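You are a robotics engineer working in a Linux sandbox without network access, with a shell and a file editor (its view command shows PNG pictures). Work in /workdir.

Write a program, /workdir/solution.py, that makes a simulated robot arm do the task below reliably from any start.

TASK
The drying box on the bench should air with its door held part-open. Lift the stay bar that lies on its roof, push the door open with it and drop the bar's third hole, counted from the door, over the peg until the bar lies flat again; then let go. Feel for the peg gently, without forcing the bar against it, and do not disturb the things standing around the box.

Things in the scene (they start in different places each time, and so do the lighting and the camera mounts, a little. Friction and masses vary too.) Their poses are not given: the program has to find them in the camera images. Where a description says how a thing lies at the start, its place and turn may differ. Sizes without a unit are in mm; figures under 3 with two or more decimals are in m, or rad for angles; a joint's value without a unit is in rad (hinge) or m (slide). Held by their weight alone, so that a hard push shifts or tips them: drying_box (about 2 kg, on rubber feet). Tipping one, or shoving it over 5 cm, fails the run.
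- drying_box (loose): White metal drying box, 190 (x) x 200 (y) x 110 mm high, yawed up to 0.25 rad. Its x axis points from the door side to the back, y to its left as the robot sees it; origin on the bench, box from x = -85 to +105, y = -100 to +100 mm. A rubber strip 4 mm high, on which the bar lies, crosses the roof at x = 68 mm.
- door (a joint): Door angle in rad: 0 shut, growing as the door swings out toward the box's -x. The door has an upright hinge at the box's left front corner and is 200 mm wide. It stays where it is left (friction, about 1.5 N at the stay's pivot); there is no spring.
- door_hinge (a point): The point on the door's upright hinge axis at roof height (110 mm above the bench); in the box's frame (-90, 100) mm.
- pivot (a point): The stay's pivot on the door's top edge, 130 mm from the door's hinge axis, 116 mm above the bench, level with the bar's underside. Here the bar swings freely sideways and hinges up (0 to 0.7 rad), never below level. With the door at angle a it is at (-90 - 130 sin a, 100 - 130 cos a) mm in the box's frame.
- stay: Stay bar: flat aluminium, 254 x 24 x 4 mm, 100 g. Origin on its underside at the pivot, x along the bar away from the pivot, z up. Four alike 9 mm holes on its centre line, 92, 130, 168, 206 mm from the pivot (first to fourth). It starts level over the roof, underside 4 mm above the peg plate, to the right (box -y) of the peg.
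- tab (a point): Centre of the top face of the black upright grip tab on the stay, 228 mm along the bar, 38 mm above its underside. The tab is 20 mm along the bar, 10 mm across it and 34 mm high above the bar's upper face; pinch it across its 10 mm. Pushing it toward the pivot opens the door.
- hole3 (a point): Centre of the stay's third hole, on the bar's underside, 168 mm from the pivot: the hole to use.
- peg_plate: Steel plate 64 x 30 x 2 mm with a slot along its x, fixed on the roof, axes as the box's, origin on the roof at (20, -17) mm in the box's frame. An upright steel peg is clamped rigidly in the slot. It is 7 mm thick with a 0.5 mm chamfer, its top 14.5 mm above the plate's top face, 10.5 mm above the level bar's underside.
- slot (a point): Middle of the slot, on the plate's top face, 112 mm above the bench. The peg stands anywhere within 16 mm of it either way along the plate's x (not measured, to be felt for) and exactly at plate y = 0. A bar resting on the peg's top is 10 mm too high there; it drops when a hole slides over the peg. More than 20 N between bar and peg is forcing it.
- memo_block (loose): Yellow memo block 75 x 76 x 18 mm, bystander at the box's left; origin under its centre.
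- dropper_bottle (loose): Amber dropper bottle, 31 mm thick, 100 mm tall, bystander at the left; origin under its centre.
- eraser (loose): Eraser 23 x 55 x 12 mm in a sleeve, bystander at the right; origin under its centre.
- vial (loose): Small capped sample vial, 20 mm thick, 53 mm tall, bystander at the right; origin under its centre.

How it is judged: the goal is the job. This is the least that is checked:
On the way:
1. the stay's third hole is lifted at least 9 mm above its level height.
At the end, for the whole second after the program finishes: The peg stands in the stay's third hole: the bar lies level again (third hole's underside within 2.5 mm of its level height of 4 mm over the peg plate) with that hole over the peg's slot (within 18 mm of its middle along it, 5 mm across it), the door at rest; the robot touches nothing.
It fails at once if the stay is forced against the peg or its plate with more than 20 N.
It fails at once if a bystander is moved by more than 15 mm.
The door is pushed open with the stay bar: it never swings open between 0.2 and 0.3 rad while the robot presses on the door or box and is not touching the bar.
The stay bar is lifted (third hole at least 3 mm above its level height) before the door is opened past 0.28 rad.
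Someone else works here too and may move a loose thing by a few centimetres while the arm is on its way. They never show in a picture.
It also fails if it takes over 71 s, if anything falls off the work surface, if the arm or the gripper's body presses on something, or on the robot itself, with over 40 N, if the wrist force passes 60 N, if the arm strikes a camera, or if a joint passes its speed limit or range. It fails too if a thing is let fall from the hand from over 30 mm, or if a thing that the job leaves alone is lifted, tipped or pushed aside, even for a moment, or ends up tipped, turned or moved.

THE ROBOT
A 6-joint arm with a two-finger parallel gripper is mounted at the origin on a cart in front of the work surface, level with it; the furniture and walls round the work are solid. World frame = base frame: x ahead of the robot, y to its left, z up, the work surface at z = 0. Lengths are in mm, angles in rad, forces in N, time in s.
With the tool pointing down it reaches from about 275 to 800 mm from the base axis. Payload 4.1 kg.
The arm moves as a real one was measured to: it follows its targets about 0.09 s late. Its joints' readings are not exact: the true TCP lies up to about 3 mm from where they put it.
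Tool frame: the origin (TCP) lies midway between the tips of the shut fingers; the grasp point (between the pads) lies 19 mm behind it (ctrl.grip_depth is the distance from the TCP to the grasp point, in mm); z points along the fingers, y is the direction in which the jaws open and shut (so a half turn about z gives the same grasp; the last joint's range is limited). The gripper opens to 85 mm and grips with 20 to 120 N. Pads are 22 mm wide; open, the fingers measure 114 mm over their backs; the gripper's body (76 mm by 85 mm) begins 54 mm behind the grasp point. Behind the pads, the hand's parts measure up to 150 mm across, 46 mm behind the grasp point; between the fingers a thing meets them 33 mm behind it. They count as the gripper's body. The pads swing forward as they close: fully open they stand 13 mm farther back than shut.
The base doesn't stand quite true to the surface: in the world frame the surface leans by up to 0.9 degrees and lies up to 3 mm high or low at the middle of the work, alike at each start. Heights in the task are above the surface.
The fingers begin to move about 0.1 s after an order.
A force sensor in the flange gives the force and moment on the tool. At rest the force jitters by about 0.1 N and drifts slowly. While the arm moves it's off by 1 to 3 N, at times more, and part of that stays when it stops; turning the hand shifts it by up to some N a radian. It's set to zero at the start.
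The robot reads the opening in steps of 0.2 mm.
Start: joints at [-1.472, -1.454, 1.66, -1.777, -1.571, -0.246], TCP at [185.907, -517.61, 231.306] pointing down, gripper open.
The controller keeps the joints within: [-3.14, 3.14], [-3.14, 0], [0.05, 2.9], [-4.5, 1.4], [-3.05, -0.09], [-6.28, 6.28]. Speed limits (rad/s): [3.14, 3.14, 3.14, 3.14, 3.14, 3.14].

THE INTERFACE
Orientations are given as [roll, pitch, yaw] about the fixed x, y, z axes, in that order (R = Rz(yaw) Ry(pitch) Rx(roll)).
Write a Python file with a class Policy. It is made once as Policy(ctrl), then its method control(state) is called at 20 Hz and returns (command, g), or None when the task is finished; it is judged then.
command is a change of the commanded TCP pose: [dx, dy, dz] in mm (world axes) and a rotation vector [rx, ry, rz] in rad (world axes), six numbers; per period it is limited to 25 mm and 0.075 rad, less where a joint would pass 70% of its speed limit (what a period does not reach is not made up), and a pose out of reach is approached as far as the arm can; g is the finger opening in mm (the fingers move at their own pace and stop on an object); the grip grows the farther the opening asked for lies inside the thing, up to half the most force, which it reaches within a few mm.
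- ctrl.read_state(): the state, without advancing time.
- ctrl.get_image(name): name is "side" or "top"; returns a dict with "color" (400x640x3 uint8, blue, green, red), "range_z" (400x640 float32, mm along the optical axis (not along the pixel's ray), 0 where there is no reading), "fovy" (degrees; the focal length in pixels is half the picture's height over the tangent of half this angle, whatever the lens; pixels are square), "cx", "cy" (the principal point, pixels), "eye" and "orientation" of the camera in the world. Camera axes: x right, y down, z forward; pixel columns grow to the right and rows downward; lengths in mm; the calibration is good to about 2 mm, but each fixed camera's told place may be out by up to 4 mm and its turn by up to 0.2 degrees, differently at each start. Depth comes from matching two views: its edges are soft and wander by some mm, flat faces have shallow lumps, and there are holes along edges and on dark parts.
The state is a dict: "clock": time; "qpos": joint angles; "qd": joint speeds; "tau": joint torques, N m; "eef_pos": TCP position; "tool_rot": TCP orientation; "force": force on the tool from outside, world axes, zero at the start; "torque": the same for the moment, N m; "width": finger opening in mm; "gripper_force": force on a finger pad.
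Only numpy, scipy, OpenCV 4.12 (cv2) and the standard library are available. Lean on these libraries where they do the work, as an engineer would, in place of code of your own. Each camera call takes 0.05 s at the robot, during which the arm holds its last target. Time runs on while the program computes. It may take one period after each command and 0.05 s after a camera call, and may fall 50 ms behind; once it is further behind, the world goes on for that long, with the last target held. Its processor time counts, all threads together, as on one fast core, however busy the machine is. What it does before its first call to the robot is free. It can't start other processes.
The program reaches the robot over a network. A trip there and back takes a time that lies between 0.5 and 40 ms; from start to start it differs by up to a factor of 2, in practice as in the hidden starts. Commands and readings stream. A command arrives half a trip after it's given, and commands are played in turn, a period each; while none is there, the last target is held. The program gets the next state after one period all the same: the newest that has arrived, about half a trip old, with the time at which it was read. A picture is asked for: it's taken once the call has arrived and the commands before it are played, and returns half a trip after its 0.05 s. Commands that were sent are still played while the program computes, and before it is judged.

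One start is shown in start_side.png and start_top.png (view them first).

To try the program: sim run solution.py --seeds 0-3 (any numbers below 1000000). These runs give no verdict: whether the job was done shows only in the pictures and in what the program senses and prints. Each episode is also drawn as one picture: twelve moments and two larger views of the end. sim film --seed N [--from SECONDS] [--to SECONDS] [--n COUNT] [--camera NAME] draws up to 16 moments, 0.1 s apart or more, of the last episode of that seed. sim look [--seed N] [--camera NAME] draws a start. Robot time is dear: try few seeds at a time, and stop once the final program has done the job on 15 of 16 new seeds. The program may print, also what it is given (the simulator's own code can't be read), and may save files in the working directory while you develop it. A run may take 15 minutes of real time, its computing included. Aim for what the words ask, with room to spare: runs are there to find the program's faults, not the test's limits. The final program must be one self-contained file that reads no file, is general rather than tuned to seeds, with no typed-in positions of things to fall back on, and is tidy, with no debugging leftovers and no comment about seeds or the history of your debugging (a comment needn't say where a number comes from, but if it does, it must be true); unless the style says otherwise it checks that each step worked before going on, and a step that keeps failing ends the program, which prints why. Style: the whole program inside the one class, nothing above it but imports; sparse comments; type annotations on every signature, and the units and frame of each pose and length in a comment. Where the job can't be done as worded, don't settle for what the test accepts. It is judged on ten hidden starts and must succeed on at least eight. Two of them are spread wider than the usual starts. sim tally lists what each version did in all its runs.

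View /workdir/start_side.png

View /workdir/start_top.png

```bash
cd /workdir; ls -la; sim --help; sim run --help; sim look --help; sim film --help; python3 -V; nproc
```

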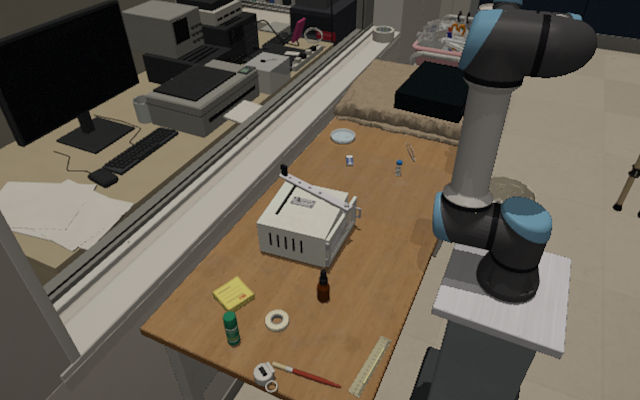

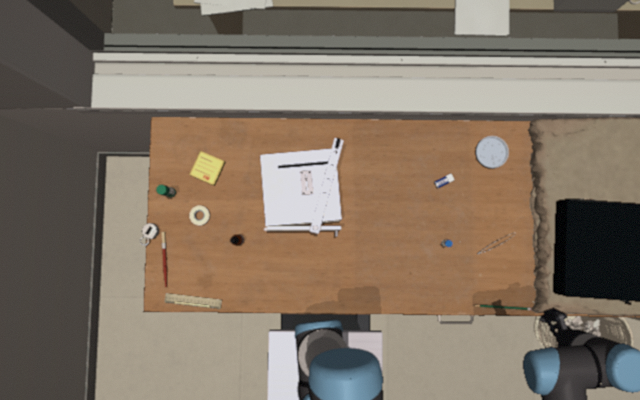

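```text
total 660
drwxr-xr-x  3 agent agent   4096 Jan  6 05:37 .
drwxr-xr-x 23 root  root    4096 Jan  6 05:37 ..
drwxr-xr-x  2 agent agent   4096 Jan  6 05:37 pics
-rw-r--r--  1 agent agent 335413 Jan  1  1970 start_side.png
-rw-r--r--  1 agent agent 326881 Jan  1  1970 start_top.png
usage: sim [-h] {run,look,film,tally} ...

positional arguments:
  {run,look,film,tally}

options:
  -h, --help            show this help message and exit
usage: sim run [-h] [--seeds SEEDS] [--film] program

positional arguments:
  program

options:
  -h, --help     show this help message and exit
  --seeds SEEDS
  --film
usage: sim look [-h] [--seed SEED] [--camera CAMERA]

options:
  -h, --help       show this help message and exit
  --seed SEED
  --camera CAMERA
usage: sim film [-h] [--seed SEED] [--from START] [--to STOP] [--n N]
                [--camera CAMERA]

options:
  -h, --help       show this help message and exit
  --seed SEED
  --from START
  --to STOP
  --n N
  --camera CAMERA
Python 3.13.15
4
```

```bash
cd /workdir; mkdir -p data; cat > cap.py <<'E'
import numpy as np, pickle, time, os
class Policy:
    def __init__(s, ctrl):
        s.c=ctrl
        d={'st':ctrl.read_state()}
        for n in ('top','side'):
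            d[n]=[ctrl.get_image(n) for i in range(4)]
        k=len(os.listdir('data'))
        pickle.dump(d,open(f'data/c{time.time():.3f}.pkl','wb'))
        print(d['st'], [ {k:v for k,v in d[n][0].items() if k not in('color','range_z')} for n in ('top','side')], [a for a in dir(ctrl) if a[0]!='_'], ctrl.grip_depth)
    def control(s,st): return None
E
sim run cap.py --seeds 0-5; ls data pics; python3 -c "import matplotlib"
```

```text
seed 0: ran (1.97 s)
  peaks (forces smoothed over 0.04 s; joint_speed as a share of its limit): {'wrist_N': 0.03, 'joint_speed': 0.0}
  printed:
    {'clock': 0.0, 'qpos': array([-1.472112, -1.453512,  1.660032, -1.777296, -1.5708  , -0.246132]), 'qd': array([ 5.26444322e-04, -4.34092454e-04, -1.61899787e-03, -5.75087831e-04,
           -1.76075256e-03,  1.73333513e-05]), 'tau': array([-1.60832098e-01, -2.82943285e+01, -2.26050697e+01, -2.50168520e+00,
           -2.24544888e-02,  2.10029627e-03]), 'eef_pos': array([ 185.89949926, -517.59894639,  231.29665076]), 'tool_rot': array([-3.14159126e+00,  2.06091810e-05, -1.22598000e+00]), 'force': array([0., 0., 0.]), 'torque': array([-7.81701398e-05, -1.09987884e-03,  6.65328149e-04]), 'gripper_force': 0.0, 'width': 85.34} [{'fovy': 43.60192609685132, 'cx': 326.0724377215164, 'cy': 195.81632771733757, 'eye': array([ 389.23889015,   32.56633675, 1418.72247929]), 'orientation': array([-3.02725215, -0.01031665, -1.56678445])}, {'fovy': 45.917988242058335, 'cx': 323.8403666525574, 'cy': 191.9703686469718, 'eye': array([ 59.35348734, 949.80768093, 912.06102257]), 'orientation': array([-2.21413941,  0.02032104, -2.70884507])}] ['MotionError', 'get_image', 'grip_depth', 'read_state'] 18.700000000000003
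seed 1: ran (1.9 s)
  peaks (forces smoothed over 0.04 s; joint_speed as a share of its limit): {'wrist_N': 0.03, 'joint_speed': 0.0}
  printed:
    {'clock': 0.0, 'qpos': array([-1.4721  , -1.453488,  1.660008, -1.777308, -1.5708  , -0.246096]), 'qd': array([-6.21733880e-04,  3.75293102e-04, -1.37411125e-03,  4.68364959e-05,
            1.43426898e-03,  1.46607057e-03]), 'tau': array([-1.59701898e-01, -2.83011628e+01, -2.26024902e+01, -2.50091120e+00,
           -1.66952392e-02,  4.86897807e-03]), 'eef_pos': array([ 185.90703187, -517.61006102,  231.29665703]), 'tool_rot': array([ 3.14159112e+00,  8.97078027e-06, -1.22600400e+00]), 'force': array([0., 0., 0.]), 'torque': array([0.01274822, 0.00849832, 0.00480367]), 'gripper_force': 0.0, 'width': 85.34} [{'fovy': 43.60192609685132, 'cx': 326.0724377215164, 'cy': 195.81632771733757, 'eye': array([ 391.52358966,   21.09718555, 1415.95000688]), 'orientation': array([-3.05171793, -0.01448446, -1.59026723])}, {'fovy': 45.917988242058335, 'cx': 323.8403666525574, 'cy': 191.9703686469718, 'eye': array([ 76.59605226, 955.19900382, 935.19334068]), 'orientation': array([-2.23277829,  0.01460696, -2.72659107])}] ['MotionError', 'get_image', 'grip_depth', 'read_state'] 18.700000000000003
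seed 2: ran (1.89 s)
  peaks (forces smoothed over 0.04 s; joint_speed as a share of its limit): {'wrist_N': 0.03, 'joint_speed': 0.0}
  printed:
    {'clock': 0.0, 'qpos': array([-1.472076, -1.453488,  1.66002 , -1.777296, -1.570812, -0.246072]), 'qd': array([-0.00082879, -0.00066135,  0.00109958,  0.000715  ,  0.00062975,
           -0.00120354]), 'tau': array([-1.60813375e-01, -2.83057569e+01, -2.26052734e+01, -2.50178910e+00,
           -2.19815771e-02, -3.73867756e-03]), 'eef_pos': array([ 185.91544785, -517.59843285,  231.28965316]), 'tool_rot': array([ 3.14158533e+00,  3.51709395e-05, -1.22600400e+00]), 'force': array([0., 0., 0.]), 'torque': array([-0.0001957 ,  0.00185204,  0.00139661]), 'gripper_force': 0.0, 'width': 85.34} [{'fovy': 43.60192609685132, 'cx': 326.0724377215164, 'cy': 195.81632771733757, 'eye': array([ 375.71494644,   14.7501783 , 1442.44547781]), 'orientation': array([-3.03126802e+00, -2.74603928e-03, -1.59980466e+00])}, {'fovy': 45.917988242058335, 'cx': 323.8403666525574, 'cy': 191.9703686469718, 'eye': array([ 81.18603816, 948.87087415, 930.03531819]), 'orientation': array([-2.23105243,  0.02773227, -2.70301713])}] ['MotionError', 'get_image', 'grip_depth', 'read_state'] 18.700000000000003
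seed 3: ran (1.92 s)
  peaks (forces smoothed over 0.04 s; joint_speed as a share of its limit): {'wrist_N': 0.03, 'joint_speed': 0.0}
  printed:
    {'clock': 0.0, 'qpos': array([-1.472088, -1.453488,  1.659996, -1.777296, -1.570776, -0.246096]), 'qd': array([-0.00110222,  0.00091219,  0.00022544,  0.00104551, -0.00070432,
           -0.00081363]), 'tau': array([-1.65175489e-01, -2.83134754e+01, -2.26064476e+01, -2.49594196e+00,
           -1.95221787e-02, -7.31836200e-04]), 'eef_pos': array([ 185.9198679 , -517.60814332,  231.30126113]), 'tool_rot': array([-3.14157091e+00,  3.12391349e-06, -1.22599200e+00]), 'force': array([0., 0., 0.]), 'torque': array([-0.01003597,  0.00157191,  0.00765067]), 'gripper_force': 0.0, 'width': 85.34} [{'fovy': 43.60192609685132, 'cx': 326.0724377215164, 'cy': 195.81632771733757, 'eye': array([ 391.25419576,   14.1615684 , 1437.98013903]), 'orientation': array([-3.04426628, -0.00339618, -1.58334703])}, {'fovy': 45.917988242058335, 'cx': 323.8403666525574, 'cy': 191.9703686469718, 'eye': array([ 58.83893141, 945.48967047, 926.13494609]), 'orientation': array([-2.23520639, -0.01565686, -2.65949266])}] ['MotionError', 'get_image', 'grip_depth', 'read_state'] 18.700000000000003
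seed 4: ran (1.99 s)
  peaks (forces smoothed over 0.04 s; joint_speed as a share of its limit): {'wrist_N': 0.03, 'joint_speed': 0.0}
  printed:
    {'clock': 0.0, 'qpos': array([-1.472088, -1.453488,  1.660008, -1.777284, -1.570788, -0.246096]), 'qd': array([-0.0004853 ,  0.00047578, -0.00042854, -0.00062519, -0.00114265,
            0.00041229]), 'tau': array([-1.61722296e-01, -2.83098007e+01, -2.26064709e+01, -2.49972229e+00,
           -2.66425664e-02, -2.83645332e-03]), 'eef_pos': array([ 185.91586137, -517.60097707,  231.29425717]), 'tool_rot': array([-3.14157670e+00,  2.93242485e-05, -1.22599200e+00]), 'force': array([0., 0., 0.]), 'torque': array([ 0.0017803 , -0.00332976,  0.01558163]), 'gripper_force': 0.0, 'width': 85.34} [{'fovy': 43.60192609685132, 'cx': 326.0724377215164, 'cy': 195.81632771733757, 'eye': array([ 393.33445449,   19.57338795, 1413.45659128]), 'orientation': array([-3.024763  , -0.01356825, -1.60244998])}, {'fovy': 45.917988242058335, 'cx': 323.8403666525574, 'cy': 191.9703686469718, 'eye': array([ 65.70028244, 957.16159277, 935.54908944]), 'orientation': array([-2.21517802, -0.01311206, -2.67715192])}] ['MotionError', 'get_image', 'grip_depth', 'read_state'] 18.700000000000003
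seed 5: ran (1.88 s)
  peaks (forces smoothed over 0.04 s; joint_speed as a share of its limit): {'wrist_N': 0.03, 'joint_speed': 0.0}
  printed:
    {'clock': 0.0, 'qpos': array([-1.472088, -1.453512,  1.660008, -1.77732 , -1.570788, -0.24612 ]), 'qd': array([ 1.47335993e-04,  1.83491144e-03, -7.65740610e-04, -1.36598955e-03,
            1.35409051e-04, -8.77243040e-06]), 'tau': array([-1.61206773e-01, -2.83193529e+01, -2.26116911e+01, -2.49732012e+00,
           -2.80413901e-02,  2.44199121e-03]), 'eef_pos': array([ 185.91666978, -517.60914029,  231.31065892]), 'tool_rot': array([-3.14159132e+00, -2.88680376e-05, -1.22596800e+00]), 'force': array([0., 0., 0.]), 'torque': array([-0.01499562, -0.00527413, -0.00127934]), 'gripper_force': 0.0, 'width': 85.34} [{'fovy': 43.60192609685132, 'cx': 326.0724377215164, 'cy': 195.81632771733757, 'eye': array([ 366.76482411,   20.36377574, 1442.54647858]), 'orientation': array([-3.01955694, -0.00992797, -1.58933862])}, {'fovy': 45.917988242058335, 'cx': 323.8403666525574, 'cy': 191.9703686469718, 'eye': array([ 88.8383915 , 945.07527989, 920.19721544]), 'orientation': array([-2.24195551,  0.02525688, -2.72265414])}] ['MotionError', 'get_image', 'grip_depth', 'read_state'] 18.700000000000003
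6 run
data:
c1799213862.330.pkl
c1799213862.797.pkl
c1799213862.992.pkl
c1799213865.401.pkl
c1799213870.321.pkl
c1799213870.351.pkl

pics:
Traceback (most recent call last):
  File "<string>", line 1, in <module>
    import matplotlib
ModuleNotFoundError: No module named 'matplotlib'
```

```bash
cd /workdir; cat > view.py <<'E'
import numpy as np, pickle, glob, cv2
from scipy.spatial.transform import Rotation as Ro
def cloud(im,z=None):
    z=im['range_z'] if z is None else z; f=200/np.tan(np.radians(im['fovy'])/2)
    v,u=np.mgrid[:400,:640]
    P=np.stack([(u-im['cx'])/f*z,(v-im['cy'])/f*z,z],-1)
    return P@Ro.from_euler('xyz',im['orientation']).as_matrix().T+im['eye']
if __name__=='__main__':
  for n in('top','side'):
    rows=[]
    for fn in sorted(glob.glob('data/c*.pkl')):
        d=pickle.load(open(fn,'rb')); im=d[n][0]; P=cloud(im)
        m=(P[...,2]>90)&(P[...,2]<125)&(P[...,0]>300)&(P[...,0]<680)&(abs(P[...,1])<300)&(im['range_z']>0)
        v,u=np.nonzero(m); cu,cv=int(np.median(u)),int(np.median(v))
        print(n,np.median(P[m],0), np.std([i['range_z'][cv-3,cu-20:cu] for i in d[n]],0).mean(), np.std([i['color'][cv,cu-20:cu] for i in d[n]],0).mean())
        sl=np.s_[cv-65:cv+65,cu-65:cu+65]
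        c=cv2.resize(im['color'][sl],None,fx=4,fy=4,interpolation=cv2.INTER_CUBIC)
        h=cv2.applyColorMap(np.clip((P[sl][...,2]-95)*4,0,255).astype('u1'),cv2.COLORMAP_TURBO); h[im['range_z'][sl]==0]=255
        rows.append(np.vstack([c,cv2.resize(h,None,fx=4,fy=4,interpolation=0)]))
    cv2.imwrite(f'pics/{n}a.png',np.hstack(rows[:3]));cv2.imwrite(f'pics/{n}b.png',np.hstack(rows[3:6]))
E
python3 view.py
```

View /workdir/pics/topa.png

View /workdir/pics/sidea.png

View /workdir/pics/topb.png

```text
top [579.56651445 -17.07919374 110.95319743] 30.902323 0.5734190602158162
top [560.01088477  -4.94921017 111.43802223] 2.1867585 0.40983482407969946
top [551.32047529 164.96074227 108.64736115] 30.556072 0.5405759725981056
top [597.3030599   -7.26846331 113.46043115] 31.42606 0.624976005488312
top [589.08538254 -85.47017758 111.15140857] 2.27729 0.715542559989336
top [580.53591117  92.06943517 108.02683802] 2.0258439 0.7443049604142692
side [569.50672938   3.12624673 107.07116036] 2.1432023 0.20602026553612876
side [550.76236329  19.00112021 112.96381331] 31.563852 0.20490381056766577
side [544.18292672 178.49303629 109.9637695 ] 2.173017 0.12551814855409224
side [592.51348532  14.35070469 108.35903638] 2.7942402 0.2254379906938137
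side [581.96339495 -61.27564407 113.08409906] 2.7476497 0.1510362971081845
side [575.50364531 111.77792987 110.10033393] 2.0265255 0.17491984213972148
```

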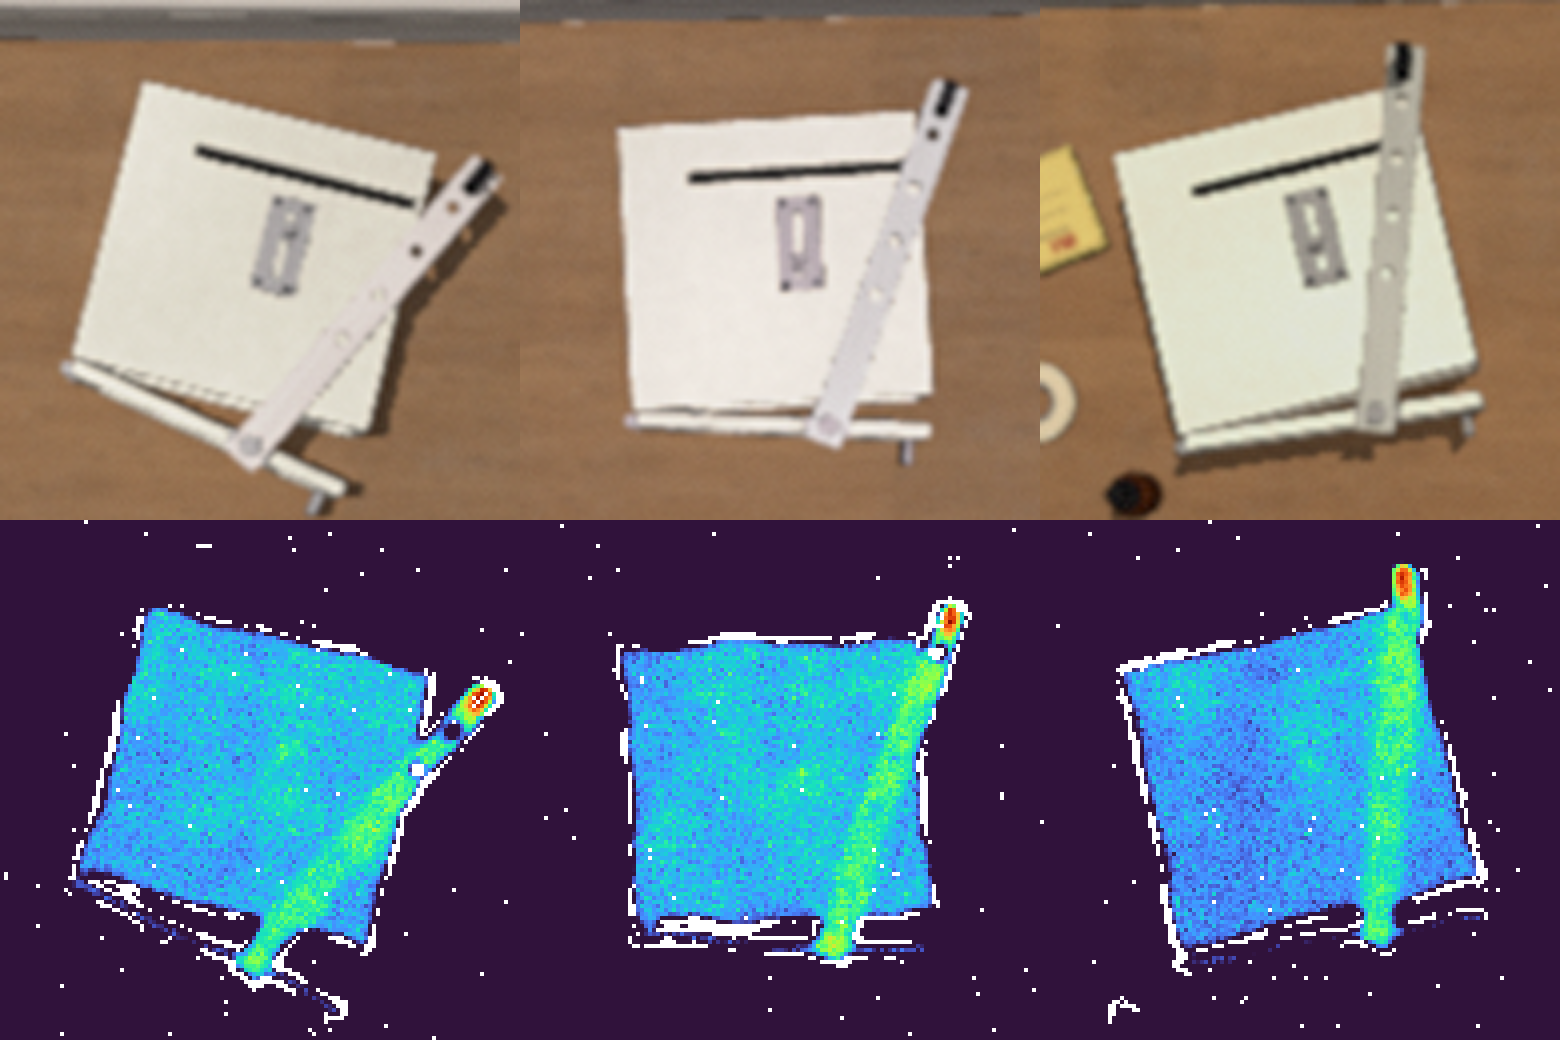

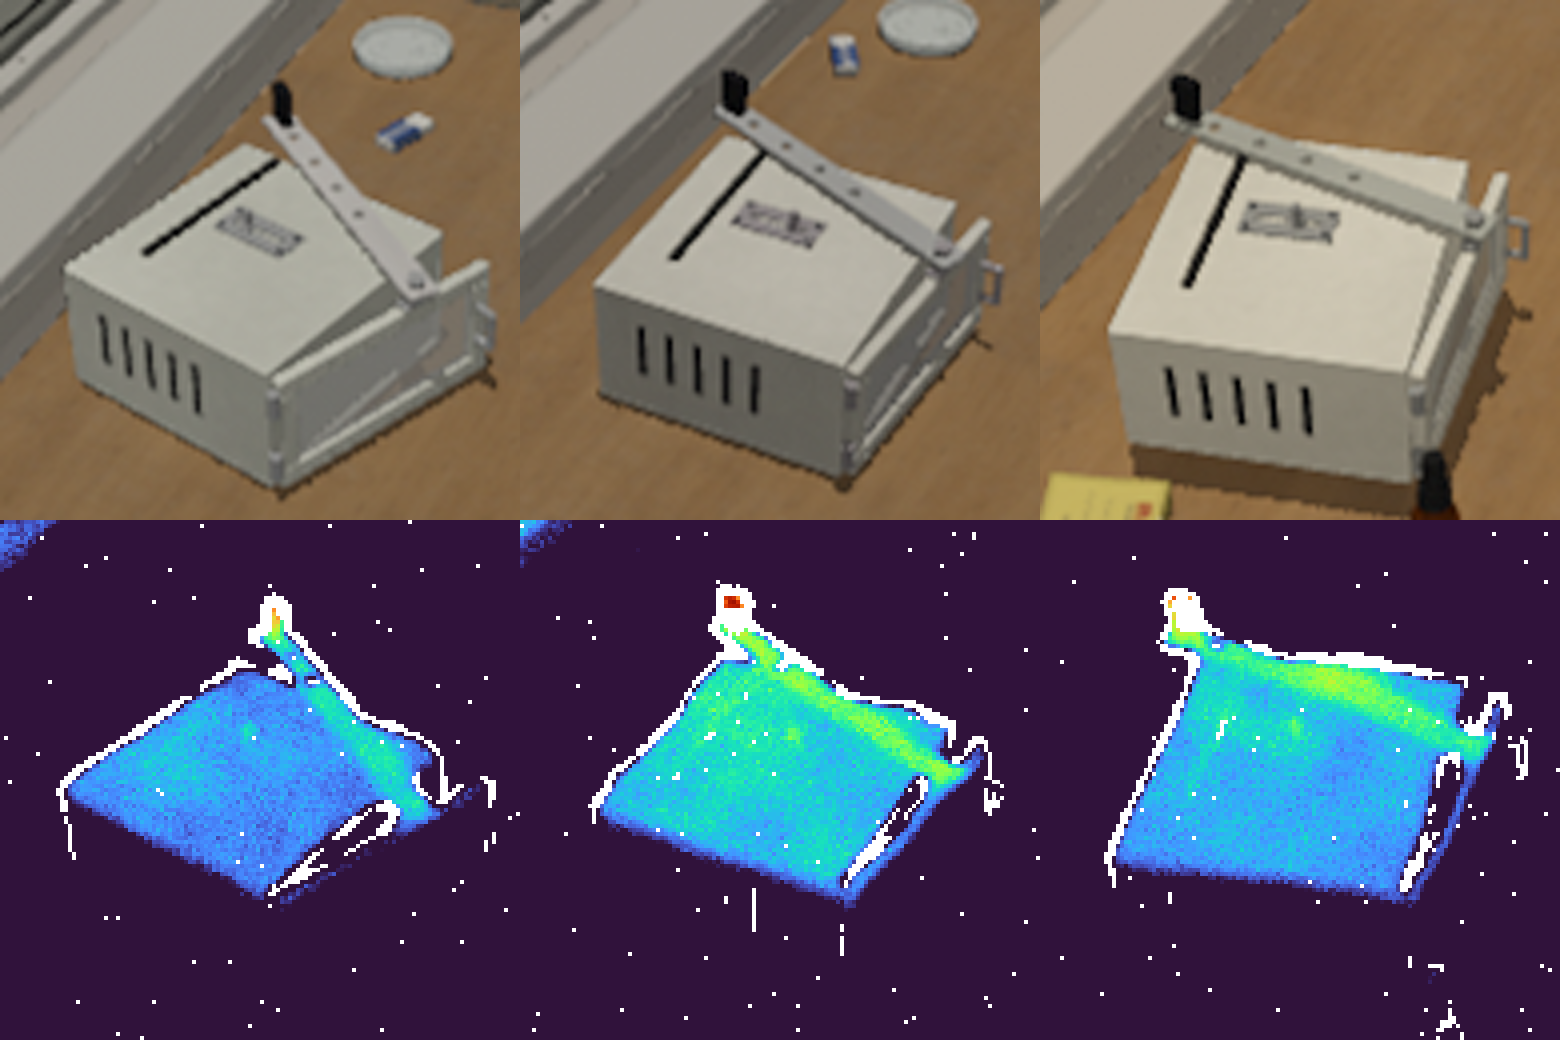

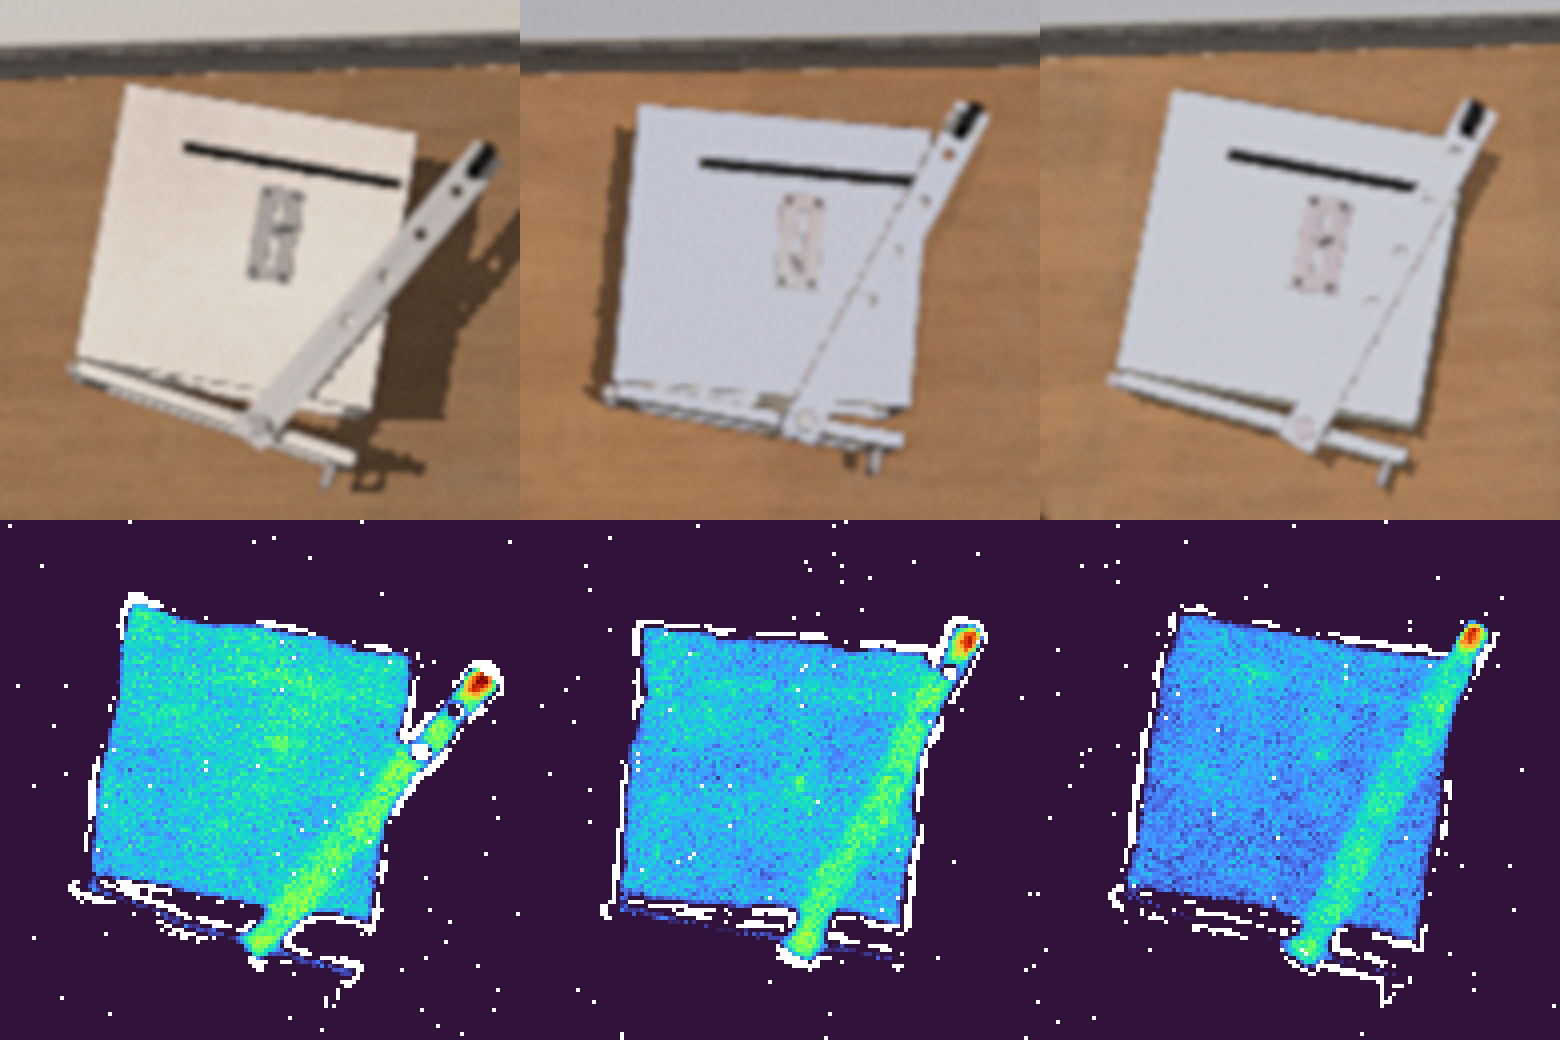

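```bash
cd /workdir; cat > perc.py <<'E'
import numpy as np, pickle, glob, cv2, time
from scipy.spatial.transform import Rotation as Ro
from view import cloud
def merge(ims):
    im=dict(ims[0]); Z=np.array([i['range_z'] for i in ims]); n=(Z>0).sum(0)
    im['range_z']=Z.sum(0)/np.maximum(n,1); im['color']=np.mean([i['color'] for i in ims],0).astype('f4'); return im
def proj(im,P):
    f=200/np.tan(np.radians(im['fovy'])/2)
    c=(P-im['eye'])@Ro.from_euler('xyz',im['orientation']).as_matrix()
    return (c[...,0]/c[...,2]*f+im['cx']).astype('f4'),(c[...,1]/c[...,2]*f+im['cy']).astype('f4')
def plane(im,P):
    Q=P[::2,::2].reshape(-1,3); Q=Q[(Q[:,0]>300)&(Q[:,0]<750)&(abs(Q[:,1])<450)&(abs(Q[:,2])<20)]
    A=np.c_[Q[:,0]-550,Q[:,1],np.ones(len(Q))]; k=np.ones(len(Q),bool)
    for t in(8,4,3,3):
        c=np.linalg.lstsq(A[k],Q[k,2],rcond=None)[0]; k=abs(A@c-Q[:,2])<t
    return c,k.sum()
rows=[]
for fn in sorted(glob.glob('data/c*.pkl')):
    d=pickle.load(open(fn,'rb')); r=[]
    for n in('top','side'):
        im=merge(d[n]);P=cloud(im); c,k=plane(im,P); 
        H=P[...,2]-((P[...,0]-550)*c[0]+P[...,1]*c[1]+c[2])
        m=(abs(H-110)<8)&(P[...,0]>300)&(P[...,0]<700)&(abs(P[...,1])<300)&(im['range_z']>0)
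        ce=np.median(P[m],0)
        print(n,c.round(4),k,np.median(H[m]).round(1),ce.round())
        if n=='top': c0=ce
        X,Y=np.meshgrid(c0[0]+np.arange(220,-160,-1.),c0[1]+np.arange(150,-200,-1.),indexing='ij')
        G=np.stack([X,Y,114+(X-550)*c[0]+Y*c[1]+c[2]],-1);u,v=proj(im,G)
        r.append(cv2.remap(im['color'],u,v,cv2.INTER_CUBIC).clip(0,255).astype('u1'))
        r.append(cv2.applyColorMap(np.clip((cv2.remap(H.astype('f4'),u,v,1)-104)*14,0,255).astype('u1'),cv2.COLORMAP_TURBO))
    rows.append(np.vstack(r))
cv2.imwrite('pics/o.png',np.hstack(rows))
im=merge(d['top']);P=cloud(im)
print(P[0:130:4,320].round())
E
python3 perc.py
```

View /workdir/pics/o.png

```text
top [ 0.012  -0.008  -0.4687] 8838 110.8 [589. -12. 111.]
side [ 0.0105 -0.0077 -4.0458] 5927 110.7 [579.   5. 107.]
top [ 0.0112 -0.0108 -0.1231] 8442 111.3 [563.   0. 111.]
side [ 0.0123 -0.012   3.2805] 6035 110.2 [559.  16. 113.]
top [ 0.0115 -0.0061 -0.9033] 8835 110.3 [551. 176. 108.]
side [ 0.0117 -0.0099  1.4599] 5625 110.5 [549. 183. 110.]
top [ 0.0139 -0.0074  1.7276] 8444 110.9 [611.  -1. 113.]
side [ 0.0163 -0.0044 -1.9697] 6149 109.8 [608.  16. 109.]
top [ 0.0116 -0.0084 -1.0603] 8417 110.9 [599. -77. 111.]
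side [ 0.0138 -0.0084  2.5047] 6405 110.1 [593. -64. 114.]
top [ 0.0094 -0.0084 -2.4914] 8963 110.7 [587. 100. 108.]
side [ 0.0098 -0.0066  0.318 ] 5829 110.5 [585. 116. 110.]
[[ 1.143e+03 -5.000e+00  7.000e+00]
 [ 1.133e+03 -5.000e+00  4.000e+00]
 [ 1.120e+03 -5.000e+00  4.000e+00]
 [ 1.108e+03 -4.000e+00  3.000e+00]
 [ 1.097e+03 -4.000e+00  0.000e+00]
 [ 1.093e+03 -4.000e+00 -1.800e+01]
 [ 1.381e+03 -1.300e+01 -6.450e+02]
 [ 1.394e+03 -1.400e+01 -7.090e+02]
 [ 1.373e+03 -1.300e+01 -7.050e+02]
 [ 1.359e+03 -1.300e+01 -7.150e+02]
 [ 1.339e+03 -1.200e+01 -7.120e+02]
 [ 1.320e+03 -1.200e+01 -7.100e+02]
 [ 1.156e+03 -6.000e+00 -3.710e+02]
 [ 9.430e+02  1.000e+00  1.020e+02]
 [ 9.310e+02  1.000e+00  1.030e+02]
 [ 9.210e+02  2.000e+00  1.010e+02]
 [ 9.100e+02  2.000e+00  1.000e+02]
 [ 9.030e+02  2.000e+00  8.700e+01]
 [ 8.920e+02  3.000e+00  8.700e+01]
 [ 8.830e+02  3.000e+00  7.900e+01]
 [ 8.750e+02  3.000e+00  6.900e+01]
 [ 8.630e+02  3.000e+00  7.000e+01]
 [ 8.500e+02  4.000e+00  7.700e+01]
 [ 8.380e+02  4.000e+00  7.900e+01]
 [ 8.260e+02  4.000e+00  7.900e+01]
 [ 8.140e+02  5.000e+00  8.000e+01]
 [ 8.040e+02  5.000e+00  7.900e+01]
 [ 7.940e+02  5.000e+00  7.400e+01]
 [ 7.810e+02  6.000e+00  7.800e+01]
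 [ 7.710e+02  6.000e+00  7.500e+01]
 [ 7.600e+02  6.000e+00  7.500e+01]
 [ 7.510e+02  7.000e+00  6.400e+01]
 [ 7.530e+02  7.000e+00  1.200e+01]]
```

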